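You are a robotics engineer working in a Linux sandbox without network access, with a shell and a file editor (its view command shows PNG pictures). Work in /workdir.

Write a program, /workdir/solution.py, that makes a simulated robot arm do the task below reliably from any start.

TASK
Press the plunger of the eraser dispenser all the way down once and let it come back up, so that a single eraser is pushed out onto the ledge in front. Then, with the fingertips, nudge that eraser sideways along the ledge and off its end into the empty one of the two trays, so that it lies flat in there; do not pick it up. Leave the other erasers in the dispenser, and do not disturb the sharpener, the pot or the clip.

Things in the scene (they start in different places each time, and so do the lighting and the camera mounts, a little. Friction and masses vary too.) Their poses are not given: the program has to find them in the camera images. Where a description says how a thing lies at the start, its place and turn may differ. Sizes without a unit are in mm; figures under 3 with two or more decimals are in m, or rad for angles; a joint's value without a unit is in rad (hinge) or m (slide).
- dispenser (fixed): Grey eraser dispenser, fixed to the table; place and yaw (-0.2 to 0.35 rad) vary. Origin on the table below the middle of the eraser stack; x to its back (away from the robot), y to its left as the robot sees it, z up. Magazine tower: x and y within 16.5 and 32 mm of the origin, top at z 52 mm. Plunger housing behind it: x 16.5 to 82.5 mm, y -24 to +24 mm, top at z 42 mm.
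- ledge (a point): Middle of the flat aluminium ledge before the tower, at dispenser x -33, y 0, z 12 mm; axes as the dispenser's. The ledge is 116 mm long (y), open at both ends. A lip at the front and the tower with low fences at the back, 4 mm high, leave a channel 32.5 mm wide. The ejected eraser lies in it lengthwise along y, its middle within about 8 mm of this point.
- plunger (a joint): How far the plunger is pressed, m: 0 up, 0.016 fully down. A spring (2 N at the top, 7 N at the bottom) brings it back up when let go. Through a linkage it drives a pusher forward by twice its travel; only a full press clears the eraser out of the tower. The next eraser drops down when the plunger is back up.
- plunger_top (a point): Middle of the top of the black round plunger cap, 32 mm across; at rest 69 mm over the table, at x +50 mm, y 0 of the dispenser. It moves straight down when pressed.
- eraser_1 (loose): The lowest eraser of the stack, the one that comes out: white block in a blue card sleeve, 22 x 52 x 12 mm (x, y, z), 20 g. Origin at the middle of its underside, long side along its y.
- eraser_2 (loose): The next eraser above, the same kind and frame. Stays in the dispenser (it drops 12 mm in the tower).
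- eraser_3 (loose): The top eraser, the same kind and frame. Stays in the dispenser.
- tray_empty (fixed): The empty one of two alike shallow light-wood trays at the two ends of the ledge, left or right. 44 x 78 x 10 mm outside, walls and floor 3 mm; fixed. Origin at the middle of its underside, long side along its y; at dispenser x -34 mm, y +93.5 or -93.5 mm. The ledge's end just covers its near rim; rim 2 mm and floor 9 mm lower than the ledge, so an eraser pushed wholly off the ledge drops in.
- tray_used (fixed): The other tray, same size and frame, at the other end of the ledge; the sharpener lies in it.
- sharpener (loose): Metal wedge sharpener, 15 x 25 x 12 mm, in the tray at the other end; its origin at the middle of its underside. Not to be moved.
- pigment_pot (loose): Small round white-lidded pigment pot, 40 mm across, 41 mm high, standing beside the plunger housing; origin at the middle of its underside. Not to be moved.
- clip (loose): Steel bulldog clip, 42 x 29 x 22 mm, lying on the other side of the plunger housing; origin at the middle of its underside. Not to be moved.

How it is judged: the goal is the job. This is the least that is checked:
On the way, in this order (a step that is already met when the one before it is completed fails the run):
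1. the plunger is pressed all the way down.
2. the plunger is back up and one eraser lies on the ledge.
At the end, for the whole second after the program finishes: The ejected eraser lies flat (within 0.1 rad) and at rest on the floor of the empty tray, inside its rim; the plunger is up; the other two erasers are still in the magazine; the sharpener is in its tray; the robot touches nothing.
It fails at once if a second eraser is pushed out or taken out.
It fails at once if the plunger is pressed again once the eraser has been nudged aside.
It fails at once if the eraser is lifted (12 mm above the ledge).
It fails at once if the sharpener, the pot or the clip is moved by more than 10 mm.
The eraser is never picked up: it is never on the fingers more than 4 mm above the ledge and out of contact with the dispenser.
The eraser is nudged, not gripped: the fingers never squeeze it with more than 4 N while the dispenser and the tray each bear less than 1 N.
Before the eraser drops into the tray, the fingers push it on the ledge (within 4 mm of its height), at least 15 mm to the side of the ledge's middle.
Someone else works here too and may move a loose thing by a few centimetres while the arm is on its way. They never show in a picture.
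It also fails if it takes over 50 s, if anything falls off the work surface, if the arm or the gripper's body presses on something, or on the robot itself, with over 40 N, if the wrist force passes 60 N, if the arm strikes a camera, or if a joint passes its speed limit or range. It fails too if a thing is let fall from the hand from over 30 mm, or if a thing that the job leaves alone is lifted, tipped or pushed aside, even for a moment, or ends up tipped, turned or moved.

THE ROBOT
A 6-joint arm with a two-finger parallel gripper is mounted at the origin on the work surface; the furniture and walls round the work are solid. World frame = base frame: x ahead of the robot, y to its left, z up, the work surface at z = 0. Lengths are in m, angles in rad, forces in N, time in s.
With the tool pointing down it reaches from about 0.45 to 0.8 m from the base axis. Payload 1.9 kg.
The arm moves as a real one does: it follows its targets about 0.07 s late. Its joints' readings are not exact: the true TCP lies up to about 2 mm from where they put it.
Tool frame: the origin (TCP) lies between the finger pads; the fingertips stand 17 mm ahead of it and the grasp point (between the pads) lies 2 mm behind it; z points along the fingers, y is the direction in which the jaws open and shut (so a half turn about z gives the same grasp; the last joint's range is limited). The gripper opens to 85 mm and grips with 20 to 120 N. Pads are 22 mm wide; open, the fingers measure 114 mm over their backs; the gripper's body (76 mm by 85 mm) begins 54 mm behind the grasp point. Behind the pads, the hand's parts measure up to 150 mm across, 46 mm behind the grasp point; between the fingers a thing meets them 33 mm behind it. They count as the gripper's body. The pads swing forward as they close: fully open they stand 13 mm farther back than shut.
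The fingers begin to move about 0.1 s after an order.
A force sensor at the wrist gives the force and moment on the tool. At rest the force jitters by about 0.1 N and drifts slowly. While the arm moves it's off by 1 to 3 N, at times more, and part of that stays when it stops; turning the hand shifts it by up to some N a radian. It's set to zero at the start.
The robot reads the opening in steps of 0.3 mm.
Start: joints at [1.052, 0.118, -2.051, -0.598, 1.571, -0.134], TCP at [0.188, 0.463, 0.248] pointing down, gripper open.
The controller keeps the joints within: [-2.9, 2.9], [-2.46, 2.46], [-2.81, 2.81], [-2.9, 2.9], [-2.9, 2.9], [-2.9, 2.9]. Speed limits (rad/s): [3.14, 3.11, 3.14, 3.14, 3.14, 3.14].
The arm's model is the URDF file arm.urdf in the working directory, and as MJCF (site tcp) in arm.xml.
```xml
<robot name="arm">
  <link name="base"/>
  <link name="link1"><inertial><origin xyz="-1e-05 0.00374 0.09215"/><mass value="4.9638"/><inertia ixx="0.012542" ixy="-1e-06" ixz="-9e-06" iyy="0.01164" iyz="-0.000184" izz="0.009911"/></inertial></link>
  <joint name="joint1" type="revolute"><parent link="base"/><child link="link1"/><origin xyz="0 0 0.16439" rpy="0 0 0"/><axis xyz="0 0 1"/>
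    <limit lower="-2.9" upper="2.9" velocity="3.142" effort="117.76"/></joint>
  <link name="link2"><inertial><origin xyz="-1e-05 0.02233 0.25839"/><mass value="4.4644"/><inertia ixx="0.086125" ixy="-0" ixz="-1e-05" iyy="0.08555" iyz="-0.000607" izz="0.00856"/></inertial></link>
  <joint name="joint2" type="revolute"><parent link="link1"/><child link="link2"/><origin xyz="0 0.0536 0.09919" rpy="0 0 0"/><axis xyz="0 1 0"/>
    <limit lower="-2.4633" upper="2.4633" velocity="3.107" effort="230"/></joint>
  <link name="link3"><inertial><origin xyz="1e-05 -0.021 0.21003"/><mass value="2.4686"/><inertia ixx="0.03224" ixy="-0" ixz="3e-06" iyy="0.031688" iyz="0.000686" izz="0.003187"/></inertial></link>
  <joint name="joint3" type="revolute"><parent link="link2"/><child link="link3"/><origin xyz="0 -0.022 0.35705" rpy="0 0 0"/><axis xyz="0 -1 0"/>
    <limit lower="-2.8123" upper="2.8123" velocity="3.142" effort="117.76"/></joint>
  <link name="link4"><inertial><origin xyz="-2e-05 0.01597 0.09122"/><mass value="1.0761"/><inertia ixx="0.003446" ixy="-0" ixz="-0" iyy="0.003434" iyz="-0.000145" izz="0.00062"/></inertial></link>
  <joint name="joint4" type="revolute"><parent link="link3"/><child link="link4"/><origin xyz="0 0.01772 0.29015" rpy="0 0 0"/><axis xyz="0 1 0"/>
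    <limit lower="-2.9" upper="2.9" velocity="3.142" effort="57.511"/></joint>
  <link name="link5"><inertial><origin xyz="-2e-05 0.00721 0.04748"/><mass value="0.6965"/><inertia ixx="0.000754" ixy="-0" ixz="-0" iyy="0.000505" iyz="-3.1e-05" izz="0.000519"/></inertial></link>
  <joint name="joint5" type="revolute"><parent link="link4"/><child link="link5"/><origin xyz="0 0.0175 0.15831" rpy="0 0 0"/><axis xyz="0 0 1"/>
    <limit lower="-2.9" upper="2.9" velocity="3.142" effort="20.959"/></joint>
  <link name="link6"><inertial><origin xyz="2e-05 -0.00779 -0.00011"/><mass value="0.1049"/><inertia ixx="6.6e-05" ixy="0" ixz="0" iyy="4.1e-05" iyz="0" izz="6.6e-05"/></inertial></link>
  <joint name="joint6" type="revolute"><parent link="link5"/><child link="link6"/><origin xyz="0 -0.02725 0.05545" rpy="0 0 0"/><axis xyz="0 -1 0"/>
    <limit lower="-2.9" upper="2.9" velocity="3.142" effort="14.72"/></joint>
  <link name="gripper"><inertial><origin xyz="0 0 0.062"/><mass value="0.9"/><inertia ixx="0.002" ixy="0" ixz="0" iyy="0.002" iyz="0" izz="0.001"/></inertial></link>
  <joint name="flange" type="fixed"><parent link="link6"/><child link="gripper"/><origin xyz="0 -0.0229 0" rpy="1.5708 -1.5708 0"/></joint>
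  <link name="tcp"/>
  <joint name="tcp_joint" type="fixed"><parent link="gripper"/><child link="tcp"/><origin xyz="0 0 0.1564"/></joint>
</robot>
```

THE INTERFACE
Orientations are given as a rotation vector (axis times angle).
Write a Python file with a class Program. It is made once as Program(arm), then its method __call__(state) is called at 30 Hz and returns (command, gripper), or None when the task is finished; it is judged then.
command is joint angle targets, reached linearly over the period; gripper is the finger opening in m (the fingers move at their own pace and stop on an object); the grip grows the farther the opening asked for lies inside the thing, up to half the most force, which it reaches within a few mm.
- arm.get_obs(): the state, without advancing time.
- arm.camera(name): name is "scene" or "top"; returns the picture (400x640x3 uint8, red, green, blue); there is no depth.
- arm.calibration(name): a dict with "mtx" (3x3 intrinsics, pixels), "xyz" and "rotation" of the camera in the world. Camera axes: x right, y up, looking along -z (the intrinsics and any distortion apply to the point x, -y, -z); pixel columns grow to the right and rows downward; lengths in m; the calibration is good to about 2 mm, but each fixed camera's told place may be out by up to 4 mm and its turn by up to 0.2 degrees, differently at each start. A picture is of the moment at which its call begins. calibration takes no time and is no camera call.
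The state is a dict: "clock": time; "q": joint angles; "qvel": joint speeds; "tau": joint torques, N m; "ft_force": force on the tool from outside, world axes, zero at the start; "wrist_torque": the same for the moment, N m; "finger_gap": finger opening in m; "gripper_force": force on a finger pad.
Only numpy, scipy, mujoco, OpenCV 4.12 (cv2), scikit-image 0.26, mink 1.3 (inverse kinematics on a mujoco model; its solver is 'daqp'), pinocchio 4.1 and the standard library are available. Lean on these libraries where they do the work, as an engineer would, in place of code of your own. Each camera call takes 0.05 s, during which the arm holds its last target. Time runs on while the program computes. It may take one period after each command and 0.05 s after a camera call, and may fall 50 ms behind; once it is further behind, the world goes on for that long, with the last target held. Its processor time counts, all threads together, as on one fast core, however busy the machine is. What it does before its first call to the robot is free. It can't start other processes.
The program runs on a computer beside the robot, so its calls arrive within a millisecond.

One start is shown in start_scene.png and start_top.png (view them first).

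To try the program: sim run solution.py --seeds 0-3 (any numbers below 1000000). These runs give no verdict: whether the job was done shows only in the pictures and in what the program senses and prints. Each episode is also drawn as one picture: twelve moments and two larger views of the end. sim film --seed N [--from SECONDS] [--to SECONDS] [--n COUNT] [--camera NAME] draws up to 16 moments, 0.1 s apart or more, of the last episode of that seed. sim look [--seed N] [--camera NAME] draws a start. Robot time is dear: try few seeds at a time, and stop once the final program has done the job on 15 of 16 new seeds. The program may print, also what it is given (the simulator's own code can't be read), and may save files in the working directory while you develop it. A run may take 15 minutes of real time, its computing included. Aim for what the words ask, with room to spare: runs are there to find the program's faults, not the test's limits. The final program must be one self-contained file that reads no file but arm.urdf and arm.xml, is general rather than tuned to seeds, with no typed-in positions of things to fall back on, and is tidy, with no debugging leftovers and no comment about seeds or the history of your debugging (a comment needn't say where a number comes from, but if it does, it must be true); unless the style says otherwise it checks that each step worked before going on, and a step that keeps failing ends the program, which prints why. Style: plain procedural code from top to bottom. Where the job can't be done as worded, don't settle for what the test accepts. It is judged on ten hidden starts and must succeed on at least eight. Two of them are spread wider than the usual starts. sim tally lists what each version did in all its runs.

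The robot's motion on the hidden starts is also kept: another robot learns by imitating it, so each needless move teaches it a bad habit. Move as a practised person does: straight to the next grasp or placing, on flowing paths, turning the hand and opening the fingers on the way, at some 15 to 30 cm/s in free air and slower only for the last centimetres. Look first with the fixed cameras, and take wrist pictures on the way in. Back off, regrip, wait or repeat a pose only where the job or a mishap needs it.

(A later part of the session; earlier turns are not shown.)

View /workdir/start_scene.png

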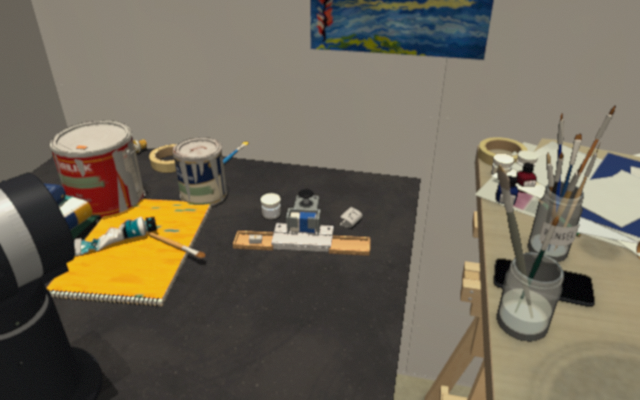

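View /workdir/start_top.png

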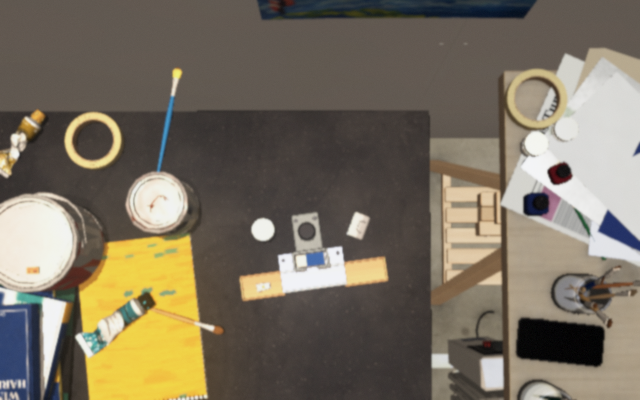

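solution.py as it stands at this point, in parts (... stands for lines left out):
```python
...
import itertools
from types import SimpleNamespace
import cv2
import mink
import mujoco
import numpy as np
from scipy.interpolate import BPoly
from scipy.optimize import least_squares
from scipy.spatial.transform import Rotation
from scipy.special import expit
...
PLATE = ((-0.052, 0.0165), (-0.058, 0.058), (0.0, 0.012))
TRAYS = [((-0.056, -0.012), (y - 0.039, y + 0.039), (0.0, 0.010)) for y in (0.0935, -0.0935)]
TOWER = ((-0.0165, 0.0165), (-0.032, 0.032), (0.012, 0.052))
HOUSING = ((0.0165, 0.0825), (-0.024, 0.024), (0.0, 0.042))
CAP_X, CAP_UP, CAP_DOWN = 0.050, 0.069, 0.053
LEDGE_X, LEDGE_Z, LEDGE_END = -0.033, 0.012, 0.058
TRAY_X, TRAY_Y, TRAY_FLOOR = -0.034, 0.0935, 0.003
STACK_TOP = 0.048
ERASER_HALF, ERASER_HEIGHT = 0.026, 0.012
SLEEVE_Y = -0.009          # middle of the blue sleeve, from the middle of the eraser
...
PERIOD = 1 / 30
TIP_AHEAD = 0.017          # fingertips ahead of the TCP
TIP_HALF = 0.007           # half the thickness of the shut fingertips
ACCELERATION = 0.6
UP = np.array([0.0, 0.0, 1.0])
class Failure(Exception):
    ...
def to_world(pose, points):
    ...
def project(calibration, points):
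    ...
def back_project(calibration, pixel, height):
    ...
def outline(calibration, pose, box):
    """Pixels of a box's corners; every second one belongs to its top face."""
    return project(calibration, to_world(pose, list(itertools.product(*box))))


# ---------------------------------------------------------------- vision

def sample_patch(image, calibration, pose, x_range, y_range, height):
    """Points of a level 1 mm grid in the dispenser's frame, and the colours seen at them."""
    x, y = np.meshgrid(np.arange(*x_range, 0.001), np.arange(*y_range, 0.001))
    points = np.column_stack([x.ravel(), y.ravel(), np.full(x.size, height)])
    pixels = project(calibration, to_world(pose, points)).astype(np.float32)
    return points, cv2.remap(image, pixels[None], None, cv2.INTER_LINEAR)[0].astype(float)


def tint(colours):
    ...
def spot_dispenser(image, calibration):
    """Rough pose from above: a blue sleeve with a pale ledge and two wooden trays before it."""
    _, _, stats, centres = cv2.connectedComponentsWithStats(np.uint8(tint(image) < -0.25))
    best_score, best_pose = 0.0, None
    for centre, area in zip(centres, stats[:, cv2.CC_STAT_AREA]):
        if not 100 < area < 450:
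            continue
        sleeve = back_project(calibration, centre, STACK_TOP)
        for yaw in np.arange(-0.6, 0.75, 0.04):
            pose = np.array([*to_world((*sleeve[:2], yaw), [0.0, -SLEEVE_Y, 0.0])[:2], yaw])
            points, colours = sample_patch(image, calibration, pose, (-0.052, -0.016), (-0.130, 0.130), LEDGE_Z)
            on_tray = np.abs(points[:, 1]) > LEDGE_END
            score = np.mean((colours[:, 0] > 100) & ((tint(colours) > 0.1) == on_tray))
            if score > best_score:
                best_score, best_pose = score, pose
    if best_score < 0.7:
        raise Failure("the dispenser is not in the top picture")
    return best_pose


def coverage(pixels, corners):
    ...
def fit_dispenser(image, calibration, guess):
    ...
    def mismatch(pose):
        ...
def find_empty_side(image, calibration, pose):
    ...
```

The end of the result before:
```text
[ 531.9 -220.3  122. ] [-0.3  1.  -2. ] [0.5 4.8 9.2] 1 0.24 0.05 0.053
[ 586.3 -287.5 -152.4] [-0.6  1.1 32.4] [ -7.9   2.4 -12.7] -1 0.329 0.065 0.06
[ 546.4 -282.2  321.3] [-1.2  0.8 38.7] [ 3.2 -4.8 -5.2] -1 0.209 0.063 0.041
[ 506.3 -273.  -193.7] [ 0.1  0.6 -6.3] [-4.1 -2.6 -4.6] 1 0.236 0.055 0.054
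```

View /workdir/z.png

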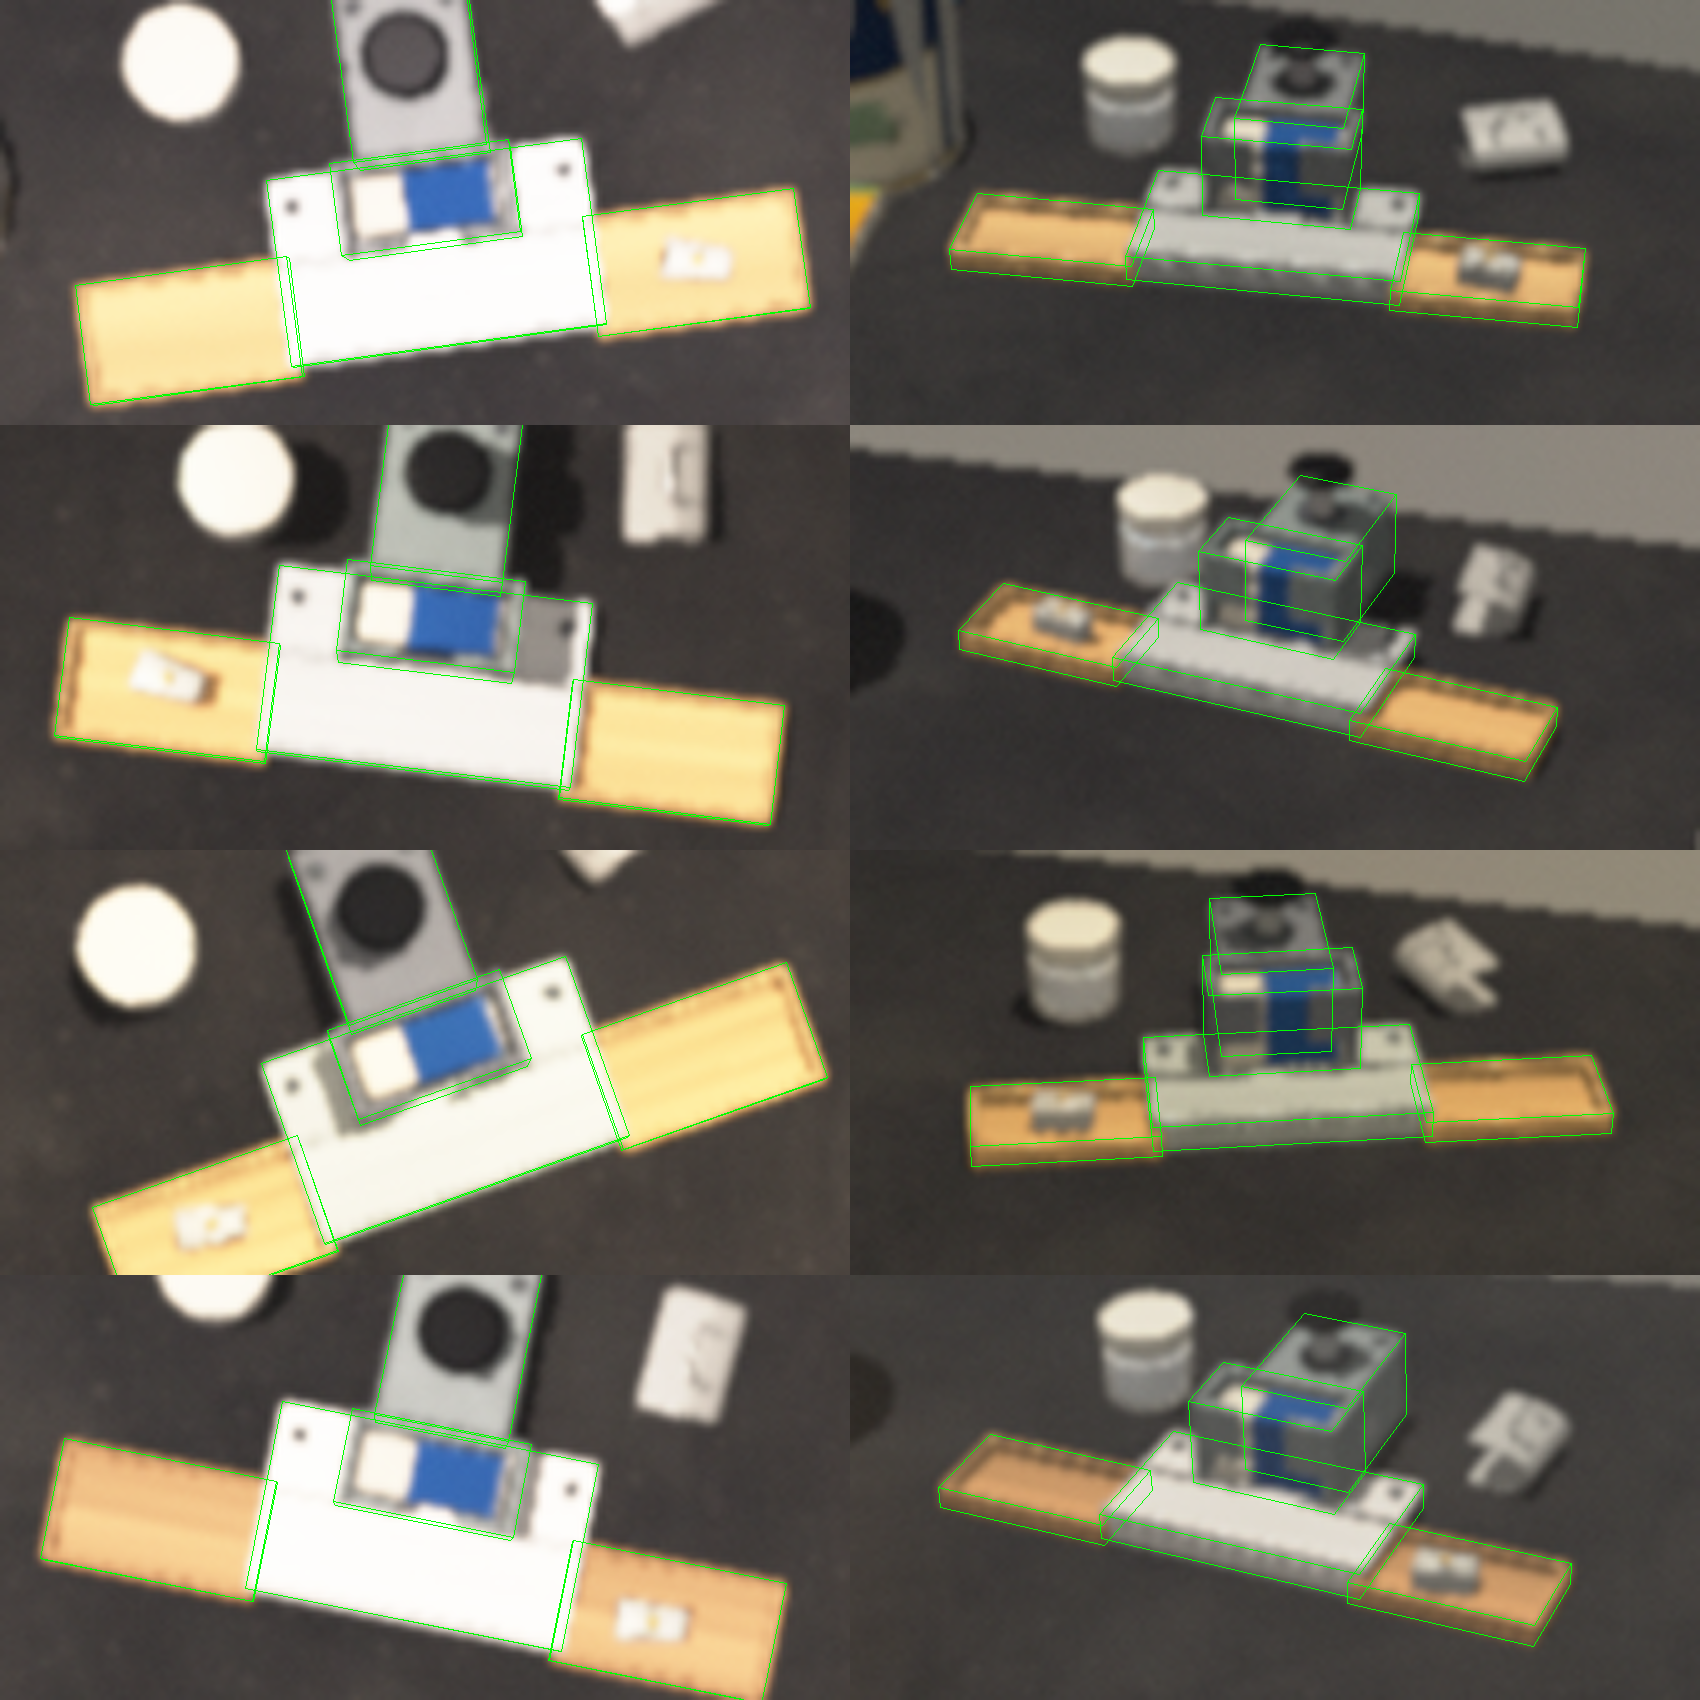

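```bash
cd /workdir; python - <<'E'
s=open('solution.py').read()
s=s.replace('''def sample_patch(image, calibration, pose, x_range, y_range, height):
    """Points of a level 1 mm grid in the dispenser's frame, and the colours seen at them."""
    x, y = np.meshgrid(np.arange(*x_range, 0.001), np.arange(*y_range, 0.001))''','''def sample_patch(image, calibration, pose, x_range, y_range, height, step=0.001):
    """Points of a level grid in the dispenser's frame, and the colours seen at them."""
    x, y = np.meshgrid(np.arange(*x_range, step), np.arange(*y_range, step))''')
s=s.replace('''            points, colours = sample_patch(image, calibration, pose, (-0.052, -0.016), (-0.130, 0.130), LEDGE_Z)
''','''            points, colours = sample_patch(image, calibration, pose, (-0.054, -0.013), (-0.130, 0.131),
                                           LEDGE_Z, step=0.005)
''')
s+='''

def fuse(views):
    """One pose from those of several cameras, each trusted across its line of sight only."""
    weights = []
    for calibration, pose in views:
        sight = np.array([*pose[:2], 0.0]) - calibration["xyz"]
        sight = sight[:2] / np.linalg.norm(sight)
        weights.append(np.eye(2) - np.outer(sight, sight))
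    place = np.linalg.solve(sum(weights), sum(w @ pose[:2] for w, (_, pose) in zip(weights, views)))
    return np.array([*place, views[0][1][2]])


def find_eraser(arm, scene_pose):
    """The y of the middle of the eraser lying on the ledge, or None if there is none."""
    points, colours = sample_patch(arm.camera("scene"), arm.calibration("scene"), scene_pose,
                                   (-0.052, -0.036), (-0.085, 0.085), LEDGE_Z + ERASER_HEIGHT)
    sleeve = points[tint(colours) < -0.2]
    return sleeve[:, 1].mean() - SLEEVE_Y if len(sleeve) > 100 else None


# ---------------------------------------------------------------- motion

def make_robot(state):
    """The arm's latest state, and the model that holds its latest target."""
    model = mujoco.MjModel.from_xml_path("arm.xml")
    robot = SimpleNamespace(state=state, target=mink.Configuration(model, state["q"]),
                            task=mink.FrameTask("tcp", "site", position_cost=1.0, orientation_cost=0.3))
    tcp = robot.target.get_transform_frame_to_world("tcp", "site")
    robot.tip = tcp.translation() - TIP_AHEAD * UP
    robot.yaw = tcp.rotation().compute_yaw_radians()
    robot.speed = 0.0
    return robot


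def step(robot, tip, yaw):
    """Spend one period moving the fingertips to a place."""
    turn = mink.SO3.from_rpy_radians(np.pi, 0.0, yaw)
    robot.task.set_target(mink.SE3.from_rotation_and_translation(turn, tip + TIP_AHEAD * UP))
    for _ in range(2):
        robot.target.integrate_inplace(mink.solve_ik(robot.target, [robot.task], 1.0, "daqp", 1e-6), 1.0)
    robot.speed = np.linalg.norm(tip - robot.tip) / PERIOD
    robot.tip, robot.yaw = tip, yaw
    robot.state = yield robot.target.q, 0.0


def hold(robot, seconds):
    for _ in range(round(seconds / PERIOD)):
        yield from step(robot, robot.tip, robot.yaw)


def move(robot, controls, speed, end_speed=0.0, yaw=None, force_limit=np.inf):
    """Follow the Bezier curve from here with these control points, carrying on at the present speed.

    Returns False, short of the end, if the force on the hand changes by more than the limit.
    """
    curve = BPoly(np.array([robot.tip, *controls])[:, None], [0, 1])(np.linspace(0, 1, 300))
    along = np.r_[0, np.cumsum(np.linalg.norm(np.diff(curve, axis=0), axis=1))]
    length, done, start_yaw = along[-1], 0.0, robot.yaw
    turn = 0.0 if yaw is None else yaw - start_yaw
    free_force, pace = robot.state["ft_force"], robot.speed
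    while done < length - 1e-6:
        change = ACCELERATION * PERIOD
        braking = np.sqrt(end_speed ** 2 + 2 * ACCELERATION * (length - done) + change ** 2) - change
        pace = min(speed, pace + change, max(braking, end_speed, 0.005))
        done += pace * PERIOD
        if end_speed == 0.0:
            done = min(done, length)
        beyond = max(done - length, 0.0) * (curve[-1] - curve[-2]) / (along[-1] - along[-2])
        share = min(done / (0.9 * length), 1.0)
        yield from step(robot, np.array([np.interp(done, along, axis) for axis in curve.T]) + beyond,
                        start_yaw + turn * share ** 2 * (3 - 2 * share))
        if np.linalg.norm(robot.state["ft_force"] - free_force) > force_limit:
            return False
    return True


# ---------------------------------------------------------------- the job

def job(arm, state):
    robot = make_robot(state)

    top_image, top = arm.camera("top"), arm.calibration("top")
    scene_image, scene = arm.camera("scene"), arm.calibration("scene")
    top_pose = fit_dispenser(top_image, top, spot_dispenser(top_image, top))
    scene_pose = fit_dispenser(scene_image, scene, top_pose)
    pose = fuse([(top, top_pose), (scene, scene_pose)])
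    side = find_empty_side(top_image, top, top_pose)
    print(pose, top_pose, scene_pose, side)

    over_cap = to_world(pose, [CAP_X, 0.0, CAP_UP + 0.008])
    level = np.array([*over_cap[:2], robot.tip[2]])
    bow = (robot.tip + level) / 2 * [1.2, 1.2, 1.0]
    yield from move(robot, [bow, level + 0.03 * UP, level, over_cap], 0.30, 0.035, yaw=pose[2])

    free = robot.state["ft_force"][2]
    yield from move(robot, [to_world(pose, [CAP_X, 0.0, CAP_DOWN + 0.004])], 0.035, 0.008, force_limit=15)
    while robot.state["ft_force"][2] - free < 15 and robot.tip[2] > CAP_DOWN - 0.006:
        yield from step(robot, robot.tip - 0.008 * PERIOD * UP, robot.yaw)
    print("bottom", robot.tip, robot.state["clock"])
    eraser_y = find_eraser(arm, scene_pose)
    print(eraser_y)
    if eraser_y is None:
        raise Failure("no eraser came out")
    robot.speed = 0.0
    yield from move(robot, [to_world(pose, [CAP_X, 0.0, CAP_UP + 0.002])], 0.06, 0.06)

    x, z = -0.036, 0.018
    y = eraser_y - side * (ERASER_HALF + TIP_HALF + 0.012)
    yield from move(robot, to_world(pose, [[CAP_X, 0, 0.10], [x, y, 0.11], [x, y, 0.09], [x, y, 0.04]]), 0.18, 0.05)
    print(find_eraser(arm, scene_pose))
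    ok = yield from move(robot, to_world(pose, [[x, y, z], [x, y, z], [x, y + side * 0.008, z]]), 0.05, 0.04, force_limit=6)
    ok = ok and (yield from move(robot, to_world(pose, [[x, side * (LEDGE_END + 0.008 - TIP_HALF), z]]), 0.06, force_limit=6))
    print(ok)
    yield from move(robot, to_world(pose, [[x, side * 0.05, 0.05], [x - 0.02, side * 0.02, 0.09]]), 0.18)
    yield from hold(robot, 0.1)
    arm.camera("scene"), arm.camera("top")


class Program:
    def __init__(self, arm):
        self.arm, self.job = arm, None

    def __call__(self, state):
        try:
            if self.job is None:
                self.job = job(self.arm, state)
                return next(self.job)
            return self.job.send(state)
        except Failure as failure:
            print("Stopped:", failure)
        except StopIteration:
            pass
        return None
'''
open('solution.py','w').write(s)
E
cat > wrap.txt <<'E'

import pickle as _pk, time as _tm
_Inner = Program
class _Arm:
    def __init__(s, a): s.a=a; s.pics=[]
    def camera(s,n):
        t=s.a.get_obs()['clock']; im=s.a.camera(n); s.pics.append((t,n,im,s.a.calibration(n))); return im
    def calibration(s,n): return s.a.calibration(n)
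    def get_obs(s): return s.a.get_obs()
class Program:
    def __init__(s, arm): s.arm=_Arm(arm); s.p=_Inner(s.arm); s.log=[]
    def __call__(s, st):
        r=s.p(st); s.log.append((st,None if r is None else np.array(r[0])))
        if r is None:
            s.arm.camera('scene'); s.arm.camera('top')
            f='data/r_%d.pkl'%(_tm.time()*1000); print(f); _pk.dump((s.log,s.arm.pics),open(f,'wb'))
        return r
E
cat solution.py wrap.txt > dev.py; sim run dev.py --seeds 0
```

```text
seed 0: ran (11.28 s, 0.12 s of it while the program computed)
  peaks (forces smoothed over 0.04 s; joint_speed as a share of its limit): {'wrist_N': 24.93, 'joint_speed': 0.24}
  printed:
    [ 0.50540207 -0.27398542 -0.19370958] [ 0.50629101 -0.27300012 -0.19370958] [ 0.50216463 -0.27556939 -0.19829228] 1
    bottom [ 0.55446692 -0.28361044  0.05144669] 5.1167
    -0.001649572649572592
    -0.0014592145015105158
    True
    data/r_1799215038031.pkl
seed 0 drawn, picture: /workdir/pics/film_5_0.png
1 run
```

View /workdir/pics/film_5_0.png

```bash
cd /workdir; cat > plot.py <<'E'
import pickle,glob,sys,numpy as np,mujoco,cv2
from solution import *
np.set_printoptions(precision=1,suppress=True,linewidth=200)
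m=mujoco.MjModel.from_xml_path('arm.xml');d=mujoco.MjData(m)
def fk(q):
    d.qpos[:]=q;mujoco.mj_kinematics(m,d);return d.site_xpos[0]+d.site_xmat[0].reshape(3,3)[:,2]*.017
f=sys.argv[1] if len(sys.argv)>1 and sys.argv[1]!='-' else sorted(glob.glob('data/r_*'))[-1]
log,pics=pickle.load(open(f,'rb'))
tp=fit_dispenser(*pics[0][2:],spot_dispenser(*pics[0][2:]));sp=fit_dispenser(*pics[1][2:],tp);pose=fuse([(pics[0][3],tp),(pics[1][3],sp)])
R=Rotation.from_rotvec([0,0,pose[2]]).as_matrix()
loc=lambda p:(p-[pose[0],pose[1],0])@R*1e3
t0,t1=(float(sys.argv[2]),float(sys.argv[3])) if len(sys.argv)>3 else (0,0)
for st,q in log:
    if t0<=st['clock']<=t1 and q is not None: print('%.2f'%st['clock'],loc(fk(q)),loc(fk(st['q'])),st['ft_force']@R,'%.1f'%(st['finger_gap']*1e3))
ims=[]
for t,n,im,cal in pics[2:]:
    c=project(cal,to_world(pose,[0,0,.03])).astype(int);o=c-[90,65]
    ims.append(cv2.putText(cv2.resize(im[o[1]:o[1]+120,o[0]:o[0]+180],None,fx=4,fy=4,interpolation=cv2.INTER_CUBIC),'%s %.2f'%(n,t),(5,20),0,.7,(0,255,0),2))
if len(ims)%2: ims.append(ims[0]*0)
cv2.imwrite('z.png',np.vstack([np.hstack(ims[i:i+2]) for i in range(0,len(ims),2)])[:,:,::-1])
E
python plot.py - 3.3 11
```

View /workdir/z.png

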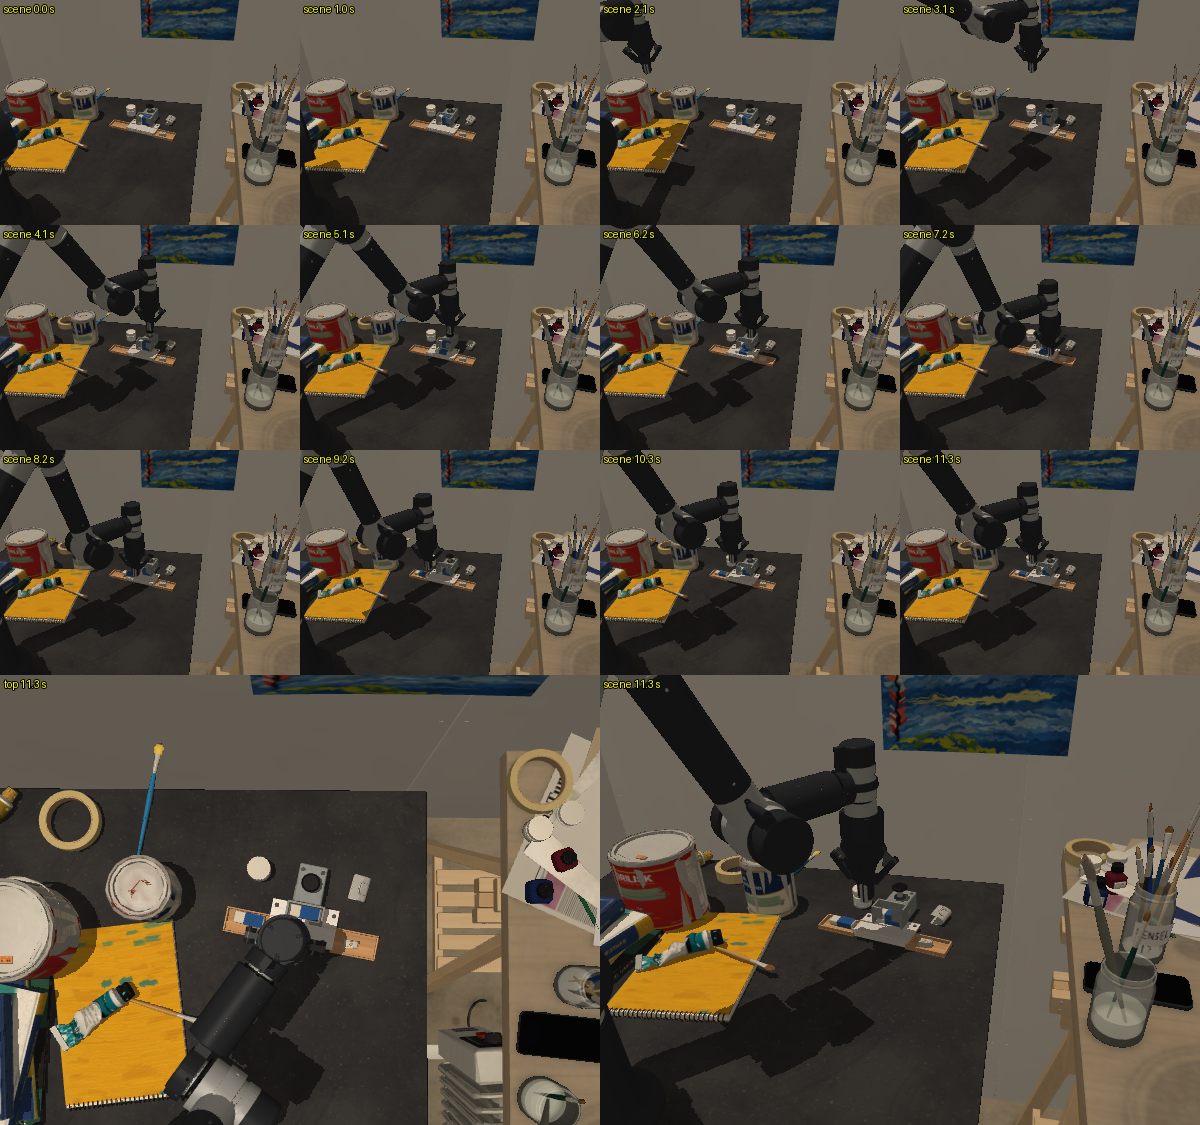

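```text
3.32 [ 48.3   3.3 146.8] [ 43.5  10.6 177.3] [ 2.9 -3.2  0.6] 0.0
3.35 [ 49.    2.  137.8] [ 45.6   6.8 168.2] [ 1.3 -2.8 -0.4] 0.0
3.38 [ 49.4   1.2 129.5] [ 47.7   3.8 159.3] [ 1.3 -1.9 -0.5] 0.0
3.42 [ 49.6   0.7 121.7] [ 49.2   1.7 150.2] [ 0.5 -2.1  1. ] 0.0
3.45 [ 49.8   0.4 114.5] [ 49.9   0.5 141.1] [ 1.2 -1.5  0.7] 0.0
3.48 [ 49.9   0.2 108. ] [ 50.1  -0.2 132.3] [ 1.2 -0.3 -0.9] 0.0
3.52 [ 49.9   0.1 102.1] [ 50.1  -0.4 124. ] [ 1.7 -0.4 -1.3] 0.0
3.55 [50.   0.1 96.8] [ 50.   -0.5 116.5] [ 1.7 -1.6 -1.5] 0.0
3.58 [50.   0.  92.2] [ 50.   -0.5 109.9] [ 1.1 -1.  -0.7] 0.0
3.62 [50.   0.  88.1] [ 50.   -0.5 104. ] [ 0.7 -1.1 -1.4] 0.0
3.65 [50.   0.  84.7] [50.1 -0.5 98.8] [ 0.6 -1.  -1. ] 0.0
3.68 [50.   0.  81.9] [50.1 -0.6 94.3] [ 1.2 -1.  -0.3] 0.0
3.72 [50.   0.  79.7] [50.2 -0.6 90.3] [ 0.8 -1.1 -0.5] 0.0
3.75 [50.  0. 78.] [50.2 -0.6 87. ] [ 1.1 -0.8 -0.6] 0.0
3.78 [50.  -0.  76.9] [50.3 -0.6 84.2] [ 1.2 -1.1  0.1] 0.0
3.82 [50.  -0.  75.7] [50.3 -0.6 81.9] [ 1.7 -0.7 -0.4] 0.0
3.85 [50.  -0.  74.5] [50.3 -0.6 80. ] [ 1.4 -0.9 -0.2] 0.0
3.88 [50.  -0.  73.4] [50.3 -0.6 78.6] [ 1.3 -0.8 -0.3] 0.0
3.92 [50.  -0.  72.2] [50.4 -0.7 77.5] [ 1.2 -0.7 -0.4] 0.0
3.95 [50. -0. 71.] [50.5 -0.7 76.4] [ 1.  -0.6 -0.1] 0.0
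3.98 [50.  -0.  69.9] [50.6 -0.8 75.3] [ 0.8 -0.8  0.4] 0.0
4.02 [50.  -0.  68.7] [50.6 -0.8 74.1] [ 0.8 -0.5  0.4] 0.0
4.05 [50.  -0.  67.5] [50.6 -0.7 72.8] [ 1.2 -0.8  0.2] 0.0
4.08 [50.  -0.  66.4] [50.5 -0.7 71.3] [ 1.3 -1.2  0.2] 0.0
4.12 [50.  -0.  65.2] [50.4 -0.7 69.9] [ 1.4 -1.2  0.1] 0.0
4.15 [50. -0. 64.] [50.4 -0.7 68.6] [ 0.4 -0.7  2.4] 0.0
4.18 [50.  -0.  62.9] [50.4 -0.7 67.4] [-1.  -0.4  4.2] 0.0
4.22 [50.  -0.  61.7] [50.4 -0.7 66.2] [-0.8 -0.2  5.4] 0.0
4.25 [50.  -0.  60.5] [50.5 -0.7 65. ] [-1.1 -0.1  5.8] 0.0
4.28 [50.  -0.  59.4] [50.5 -0.7 63.8] [-1.3  0.3  6. ] 0.0
4.32 [50.  -0.  58.2] [50.5 -0.7 62.6] [-1.9  0.5  6.8] 0.0
4.35 [50.  -0.  57.4] [50.5 -0.7 61.5] [-2.3  0.3  6.7] 0.0
4.38 [50. -0. 57.] [50.5 -0.7 60.3] [-2.6  0.7  7.1] 0.0
4.42 [50.   0.  56.8] [50.4 -0.7 59.2] [-0.8  0.1  5.9] 0.0
4.45 [50.   0.  56.5] [50.4 -0.7 58.3] [0.  0.1 5.7] 0.0
4.48 [50.   0.  56.2] [50.4 -0.7 57.8] [-0.3  0.1  6. ] 0.0
4.52 [50.  0. 56.] [50.5 -0.7 57.5] [-0.8  0.1  6.2] 0.0
4.55 [50.   0.  55.7] [50.5 -0.7 57.3] [-1.5  0.6  6.6] 0.0
4.58 [50.   0.  55.4] [50.5 -0.7 57.1] [-2.3  0.6  6.6] 0.0
4.62 [50.   0.  55.2] [50.5 -0.7 56.9] [-2.1  0.3  6.6] 0.0
4.65 [50.   0.  54.9] [50.5 -0.7 56.7] [-1.7  0.5  6.5] 0.0
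4.68 [50.   0.  54.6] [50.5 -0.7 56.5] [-1.9  0.   6.7] 0.0
4.72 [50.   0.  54.4] [50.5 -0.7 56.2] [-1.8  0.3  6.6] 0.0
4.75 [50.   0.  54.1] [50.5 -0.7 55.9] [-1.8  0.2  6.8] 0.0
4.78 [50.   0.  53.8] [50.5 -0.7 55.7] [-1.9  0.3  6.5] 0.0
4.82 [50.   0.  53.6] [50.5 -0.7 55.4] [-1.9  0.4  6.6] 0.0
4.85 [50.   0.  53.3] [50.5 -0.7 55.1] [-1.9  0.2  6.7] 0.0
4.88 [50.  0. 53.] [50.5 -0.7 54.9] [-1.9  0.4  6.9] 0.0
4.92 [50.   0.  52.8] [50.5 -0.7 54.6] [-1.9  0.6  7. ] 0.0
4.95 [50.   0.  52.5] [50.5 -0.7 54.4] [-2.   0.7  6.9] 0.0
4.98 [50.   0.  52.2] [50.5 -0.7 54.1] [-2.   0.6  7. ] 0.0
5.02 [50.  0. 52.] [50.5 -0.7 53.8] [-2.2  0.4  7. ] 0.0
5.05 [50.   0.  51.7] [50.5 -0.7 53.7] [-3.4  0.9 10.5] 0.0
5.08 [50.   0.  51.4] [50.6 -0.8 53.6] [-7.4  2.4 13.8] 0.0
5.12 [50.   0.  52.1] [50.7 -0.8 53.5] [-10.1   3.3  16.8] 0.0
5.20 [50.   0.  53.4] [50.8 -0.8 53.5] [-12.8   4.3  20.5] 0.0
5.23 [50.   0.  55.4] [50.8 -0.8 53.5] [-12.2   4.1  21.1] 0.0
5.27 [50.   0.  57.4] [50.8 -0.8 53.5] [-12.1   4.   19.1] 0.0
5.30 [50.   0.  59.4] [50.6 -0.7 53.7] [-6.1  1.8  7.1] 0.0
5.33 [50.   0.  61.4] [50.3 -0.6 54.4] [ 4.8 -1.6  4.8] 0.0
5.37 [50.   0.  63.4] [50.3 -0.6 55.9] [ 6.1 -2.1  4.6] 0.0
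5.40 [50.   0.  65.4] [50.2 -0.6 57.7] [ 4.6 -1.7  3.3] 0.0
5.43 [50.   0.  67.4] [50.  -0.5 59.6] [ 4.9 -2.1  3.6] 0.0
5.47 [50.   0.  69.4] [49.6 -0.4 61.4] [ 3.4 -2.1  2.7] 0.0
5.50 [50.   0.  71.4] [49.2 -0.2 63.2] [ 2.9 -2.2  2. ] 0.0
5.53 [49.7 -0.2 74.1] [48.8 -0.  65.1] [ 2.7 -1.6  1.7] 0.0
5.57 [48.7 -0.7 77.2] [48.4  0.1 66.9] [ 1.8 -1.6  1. ] 0.0
5.60 [46.6 -1.8 80.4] [48.   0.3 69. ] [ 1.5 -1.1  0.3] 0.0
5.63 [43.6 -3.5 83.6] [47.7  0.4 71.6] [ 0.5 -0.1 -1.2] 0.0
5.67 [39.7 -5.6 86.5] [47.6 -0.1 75.3] [ 2.4 -0.1  0.1] 0.0
5.70 [35.  -8.1 89.2] [46.7 -1.2 79.6] [ 2.3 -0.6  0.6] 0.0
5.73 [ 30.1 -10.8  91.4] [44.7 -3.  83.8] [ 3.1 -0.7  1.3] 0.0
5.77 [ 25.  -13.5  93.2] [41.4 -5.2 87.5] [ 2.8 -1.   0.9] 0.0
5.80 [ 19.9 -16.3  94.6] [36.8 -7.6 90.5] [ 2.3 -0.8  1.1] 0.0
5.83 [ 14.7 -19.1  95.6] [ 31.3 -10.1  92.5] [ 2.  -1.4  0.6] 0.0
5.87 [  9.5 -22.   96.4] [ 25.5 -12.6  93.8] [ 1.5 -1.6  0.2] 0.0
5.90 [  4.2 -24.8  96.7] [ 20.  -15.4  95. ] [ 1.3 -1.9  0.9] 0.0
5.93 [ -1.1 -27.7  96.7] [ 14.7 -18.3  96. ] [ 2.  -0.3  1.2] 0.0
5.97 [ -6.3 -30.5  96.2] [  9.4 -21.2  96.7] [ 2.2 -0.6  1.5] 0.0
6.00 [-11.5 -33.4  95.2] [  4.2 -24.2  97.1] [ 1.9 -0.1  1.1] 0.0
6.03 [-16.6 -36.1  93.5] [ -1.1 -27.1  97.1] [ 1.3 -0.8  0.7] 0.0
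6.07 [-21.4 -38.7  91. ] [ -6.3 -30.   96.6] [ 0.9 -0.3  0.9] 0.0
6.10 [-25.7 -41.1  87.6] [-11.4 -32.9  95.7] [ 1.3 -0.4  1.1] 0.0
6.13 [-29.3 -43.   83.2] [-16.3 -35.7  94.1] [ 0.3 -1.2  0.8] 0.0
6.17 [-31.9 -44.5  78. ] [-20.9 -38.4  92. ] [-0.1 -1.5  0.1] 0.0
6.20 [-33.8 -45.4  72.4] [-24.8 -40.9  89.7] [ 0.2 -1.2  1. ] 0.0
6.23 [-34.9 -46.   66.6] [-28.  -43.1  86.5] [-0.3 -1.7  1.4] 0.0
6.27 [-35.5 -46.4  61. ] [-30.4 -44.8  82.1] [-0.4 -2.   1.2] 0.0
6.30 [-35.8 -46.5  56.1] [-32.3 -45.9  76.7] [-0.1 -2.4  0.8] 0.0
6.33 [-35.9 -46.6  51.8] [-33.6 -46.5  70.6] [-0.1 -1.9  1.1] 0.0
6.37 [-36.  -46.6  48.1] [-34.5 -46.7  64.5] [ 0.4 -1.6 -0.4] 0.0
6.40 [-36.  -46.6  45.1] [-35.1 -46.6  58.7] [ 0.6 -0.9 -1.1] 0.0
6.43 [-36.  -46.6  42.6] [-35.4 -46.5  53.6] [ 0.4 -1.1 -1.1] 0.0
6.47 [-36.  -46.6  40.7] [-35.6 -46.4  49.4] [ 0.5 -1.3 -0.7] 0.0
6.50 [-36.  -46.6  39. ] [-35.6 -46.3  46.1] [ 0.4 -1.1 -0.9] 0.0
6.53 [-36.  -46.6  37.3] [-35.6 -46.4  43.5] [ 0.5 -1.5 -0.3] 0.0
6.62 [-36.  -46.6  35.7] [-35.5 -46.4  39.8] [ 0.9 -0.6 -0.4] 0.0
6.65 [-36.  -46.6  34. ] [-35.4 -46.4  39.2] [ 1.1 -0.8 -0. ] 0.0
6.68 [-36.  -46.6  32.3] [-35.1 -46.6  38.7] [ 1.6 -0.8  0.7] 0.0
6.72 [-36.  -46.6  30.7] [-34.8 -46.8  37.7] [ 1.5 -1.1  0.9] 0.0
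6.75 [-36.  -46.6  29. ] [-34.7 -46.8  36.2] [ 1.2 -1.   0.6] 0.0
6.78 [-36.  -46.5  27.3] [-34.8 -46.8  34.2] [ 0.9 -1.1  0.1] 0.0
6.82 [-36.  -46.5  25.7] [-35.  -46.7  32.1] [ 1.3 -1.  -0. ] 0.0
6.85 [-36.  -46.3  24. ] [-35.3 -46.5  30. ] [ 1.7 -0.8  0.6] 0.0
6.88 [-36.  -46.1  22.3] [-35.5 -46.4  27.9] [ 1.4 -0.7  0.7] 0.0
6.92 [-36.  -45.7  20.7] [-35.6 -46.3  25.9] [ 0.5 -0.9  0.5] 0.0
6.95 [-36.  -44.9  19.3] [-35.8 -46.3  24. ] [ 0.9 -0.9  0.3] 0.0
6.98 [-36.  -43.5  18.4] [-35.9 -46.2  22.3] [ 1.2 -0.8  0.3] 0.0
7.02 [-36.  -41.9  18.1] [-36.1 -46.1  20.6] [ 1.2 -1.   0.1] 0.0
7.05 [-36.  -40.2  18. ] [-36.5 -45.8  19. ] [ 1.3 -1.5  0.1] 0.0
7.08 [-36.  -38.8  18. ] [-37.  -45.2  17.9] [ 1.2 -1.2 -0.2] 0.0
7.12 [-36.  -37.5  18. ] [-37.4 -44.   17.2] [ 0.7 -0.9 -0.1] 0.0
7.15 [-36.  -35.5  18. ] [-37.6 -42.5  16.9] [ 1.3 -0.7  0.9] 0.0
7.18 [-36.  -33.5  18. ] [-37.7 -40.8  16.6] [ 0.7 -0.8  0.5] 0.0
7.22 [-36.  -31.5  18. ] [-37.7 -38.9  16.3] [ 0.8 -0.8 -0.1] 0.0
7.25 [-36.  -29.5  18. ] [-37.7 -36.8  16. ] [ 0.7 -1.9  0.6] -0.0
7.28 [-36.  -27.5  18. ] [-37.5 -34.7  15.9] [ 1.  -2.4  1.4] -0.0
7.32 [-36.  -25.5  18. ] [-37.4 -32.4  16. ] [ 1.2 -1.5  1. ] -0.0
7.35 [-36.  -23.5  18. ] [-37.2 -30.1  16.1] [ 1.5 -1.2  0.7] -0.0
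7.38 [-36.  -21.5  18. ] [-37.1 -27.8  16.3] [ 1.  -0.9  0.1] -0.0
7.42 [-36.  -19.5  18. ] [-37.  -25.5  16.4] [ 0.5 -0.9  0.1] -0.0
7.45 [-36.  -17.5  18. ] [-36.9 -23.3  16.6] [ 0.8 -0.5 -0. ] -0.0
7.48 [-36.  -15.5  18. ] [-36.7 -21.1  16.9] [ 1.  -0.7 -0.1] -0.0
7.52 [-36.  -13.5  18. ] [-36.6 -19.   17.1] [ 1.2 -1.  -0. ] -0.0
7.55 [-36.  -11.5  18. ] [-36.4 -17.   17.3] [ 1.4 -0.8 -0.1] -0.0
7.58 [-36.   -9.5  18. ] [-36.3 -14.9  17.4] [ 1.6 -0.9 -0.3] -0.0
7.62 [-36.   -7.5  18. ] [-36.2 -12.9  17.6] [ 1.  -1.4  0.3] -0.0
7.65 [-36.   -5.5  18. ] [-36.1 -10.9  17.7] [ 0.8 -1.2 -0. ] -0.0
7.68 [-36.   -3.5  18. ] [-36.1  -8.9  17.7] [ 0.5 -1.3  0.1] -0.0
7.72 [-36.   -1.5  18. ] [-36.1  -6.9  17.8] [ 1.  -0.8 -0.2] -0.0
7.75 [-36.    0.5  18. ] [-36.1  -4.9  17.8] [ 0.6 -1.   0.1] -0.0
7.78 [-36.    2.5  18. ] [-36.1  -2.9  17.8] [ 1.2 -0.6 -0.3] -0.0
7.82 [-36.    4.5  18. ] [-36.1  -0.9  17.8] [ 1.2 -0.6 -0.2] -0.0
7.85 [-36.    6.5  18. ] [-36.1   1.1  17.9] [ 1.4 -0.9  0.1] -0.0
7.88 [-36.    8.5  18. ] [-36.    3.1  17.9] [ 1.1 -0.7  0.4] -0.0
7.92 [-36.   10.5  18. ] [-36.    5.1  17.9] [ 0.8 -0.1  0.4] -0.0
7.95 [-36.   12.5  18. ] [-36.    7.1  17.9] [ 0.9 -0.9  0.2] -0.0
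7.98 [-36.   14.5  18. ] [-36.    9.1  17.9] [ 0.6 -1.4 -0.1] -0.0
8.02 [-36.   16.5  18. ] [-36.   11.1  18. ] [ 1.  -1.4 -0.1] -0.0
8.05 [-36.   18.5  18. ] [-36.   13.1  18. ] [ 0.9 -0.7 -0.4] -0.0
8.08 [-36.   20.5  18. ] [-36.   15.1  18. ] [ 1.1 -0.7  0.1] -0.0
8.12 [-36.   22.5  18. ] [-36.   17.1  18. ] [ 0.8 -0.9  0.2] -0.0
8.15 [-36.   24.5  18. ] [-36.  19.  18.] [ 0.6 -1.5 -0. ] -0.0
8.18 [-36.   26.5  18. ] [-36.  21.  18.] [ 0.9 -0.8  0.1] -0.0
8.22 [-36.   28.5  18. ] [-36.  23.  18.] [ 0.7 -1.   0.3] -0.0
8.25 [-36.   30.5  18. ] [-36.  25.  18.] [ 1.3 -1.5  0.1] -0.0
8.28 [-36.   32.5  18. ] [-36.  27.  18.] [ 1.3 -1.1 -0.1] -0.0
8.32 [-36.   34.5  18. ] [-36.  29.  18.] [ 1.  -1.4  0.3] -0.0
8.35 [-36.   36.5  18. ] [-36.  31.  18.] [ 0.8 -1.9  0.6] -0.0
8.38 [-36.   38.5  18. ] [-36.  33.  18.] [ 0.8 -1.5  0.7] -0.0
8.42 [-36.   40.5  18. ] [-36.   35.   18.1] [ 0.9 -1.4  0.6] -0.0
8.45 [-36.   42.5  18. ] [-35.9  37.   18.1] [ 0.6 -1.6  0.7] -0.0
8.48 [-36.   44.5  18. ] [-35.9  39.   18.1] [ 0.9 -1.7  1. ] -0.0
8.52 [-36.   46.5  18. ] [-35.9  41.   18.1] [ 0.6 -1.3  0.9] -0.0
8.55 [-36.   48.5  18. ] [-35.9  42.9  18.2] [ 1.2 -1.9  0.8] -0.0
8.58 [-36.   50.5  18. ] [-35.8  44.9  18.2] [ 1.  -1.8  1.1] -0.0
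8.62 [-36.   52.5  18. ] [-35.8  46.9  18.2] [ 1.6 -2.1  0.7] -0.0
8.65 [-36.   54.5  18. ] [-35.9  48.9  18.2] [ 1.3 -2.1 -0.4] -0.0
8.68 [-36.   56.4  18. ] [-36.  51.  18.] [ 1.2 -1.4 -0.5] -0.0
8.72 [-36.   57.7  18. ] [-36.1  53.1  17.9] [ 1.2 -1.1  0.5] -0.0
8.75 [-36.   58.5  18. ] [-36.2  55.1  17.8] [ 1.6 -0.6  0. ] -0.0
8.78 [-36.   58.9  18. ] [-36.2  56.9  17.8] [ 1.8 -0.4 -0.1] -0.0
8.82 [-36.  59.  18.] [-36.2  58.2  17.8] [ 1.  -0.4 -0.6] -0.0
8.85 [-36.   58.8  18.7] [-36.2  59.1  17.8] [ 0.8 -0.4 -0.3] -0.0
8.88 [-36.   58.4  20.1] [-36.1  59.5  17.9] [ 1.  -0.5 -0.3] 0.0
8.92 [-36.1  57.8  22.1] [-36.   59.5  18.1] [ 0.8 -1.  -0.4] 0.0
8.95 [-36.2  56.9  24.8] [-35.6  59.4  19.2] [ 0.4 -1.3 -0.8] 0.0
8.98 [-36.5  55.7  28. ] [-35.2  59.2  20.7] [ 1.1 -1.2  0.2] 0.0
9.02 [-36.9  54.3  31.8] [-35.2  59.2  22.6] [ 1.1 -0.6 -0.2] 0.0
9.05 [-37.5  52.5  36.2] [-35.4  58.9  25. ] [ 0.8 -1.  -0.5] 0.0
9.08 [-38.4  50.3  41.1] [-35.8  58.   28.2] [ 0.6 -1.1 -0.3] 0.0
9.12 [-39.5  47.7  46.4] [-36.2  56.7  32.2] [ 0.9 -1.  -0.2] 0.0
9.15 [-40.9  45.   51.6] [-36.8  54.8  36.8] [ 1.7 -0.4 -0.2] 0.0
9.18 [-42.4  42.2  56.6] [-37.5  52.6  41.9] [ 1.5 -0.9 -0.3] 0.0
9.22 [-44.   39.2  61.6] [-38.5  50.1  47.3] [ 1.  -1.6 -0.9] 0.0
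9.25 [-45.7  36.2  66.5] [-39.6  47.3  52.9] [ 1.4 -0.8  0.2] 0.0
9.28 [-47.5  33.3  71.1] [-40.9  44.3  58.4] [ 1.5 -0.9  0. ] 0.0
9.32 [-49.1  30.6  75.1] [-42.4  41.3  63.7] [ 1.3 -0.9 -0.2] 0.0
9.35 [-50.6  28.2  78.6] [-44.   38.2  68.8] [ 1.5 -0.9  0.1] 0.0
9.38 [-52.   26.1  81.6] [-45.7  35.2  73.6] [ 1.  -1.3  0.9] 0.0
9.42 [-53.1  24.4  84. ] [-47.2  32.4  77.9] [ 1.  -1.2  1.2] 0.0
9.45 [-54.1  22.9  86.1] [-48.6  29.9  81.6] [ 1.1 -1.   1.1] 0.0
9.48 [-54.8  21.8  87.6] [-49.9  27.7  84.7] [ 0.7 -1.2  1.1] 0.0
9.52 [-55.4  20.9  88.7] [-51.   25.9  87.2] [ 0.6 -1.   0.4] 0.0
9.55 [-55.7  20.4  89.5] [-52.1  24.3  88.9] [ 1.2 -1.   0.2] 0.0
9.58 [-55.9  20.1  89.8] [-53.1  23.   90.1] [ 1.2 -1.   0.5] 0.0
9.62 [-56.  20.  90.] [-53.9  22.1  90.8] [ 1.5 -1.   0.6] 0.0
9.65 [-56.  20.  90.] [-54.5  21.4  91.1] [ 1.3 -1.4  0.5] 0.0
9.68 [-56.  20.  90.] [-55.  21.  91.] [ 1.2 -1.1  0.3] 0.0
9.72 [-56.  20.  90.] [-55.2  20.8  90.8] [ 0.8 -1.1 -0.4] 0.0
9.75 [-56.  20.  90.] [-55.4  20.7  90.7] [ 1.1 -1.1 -0.1] 0.0
```

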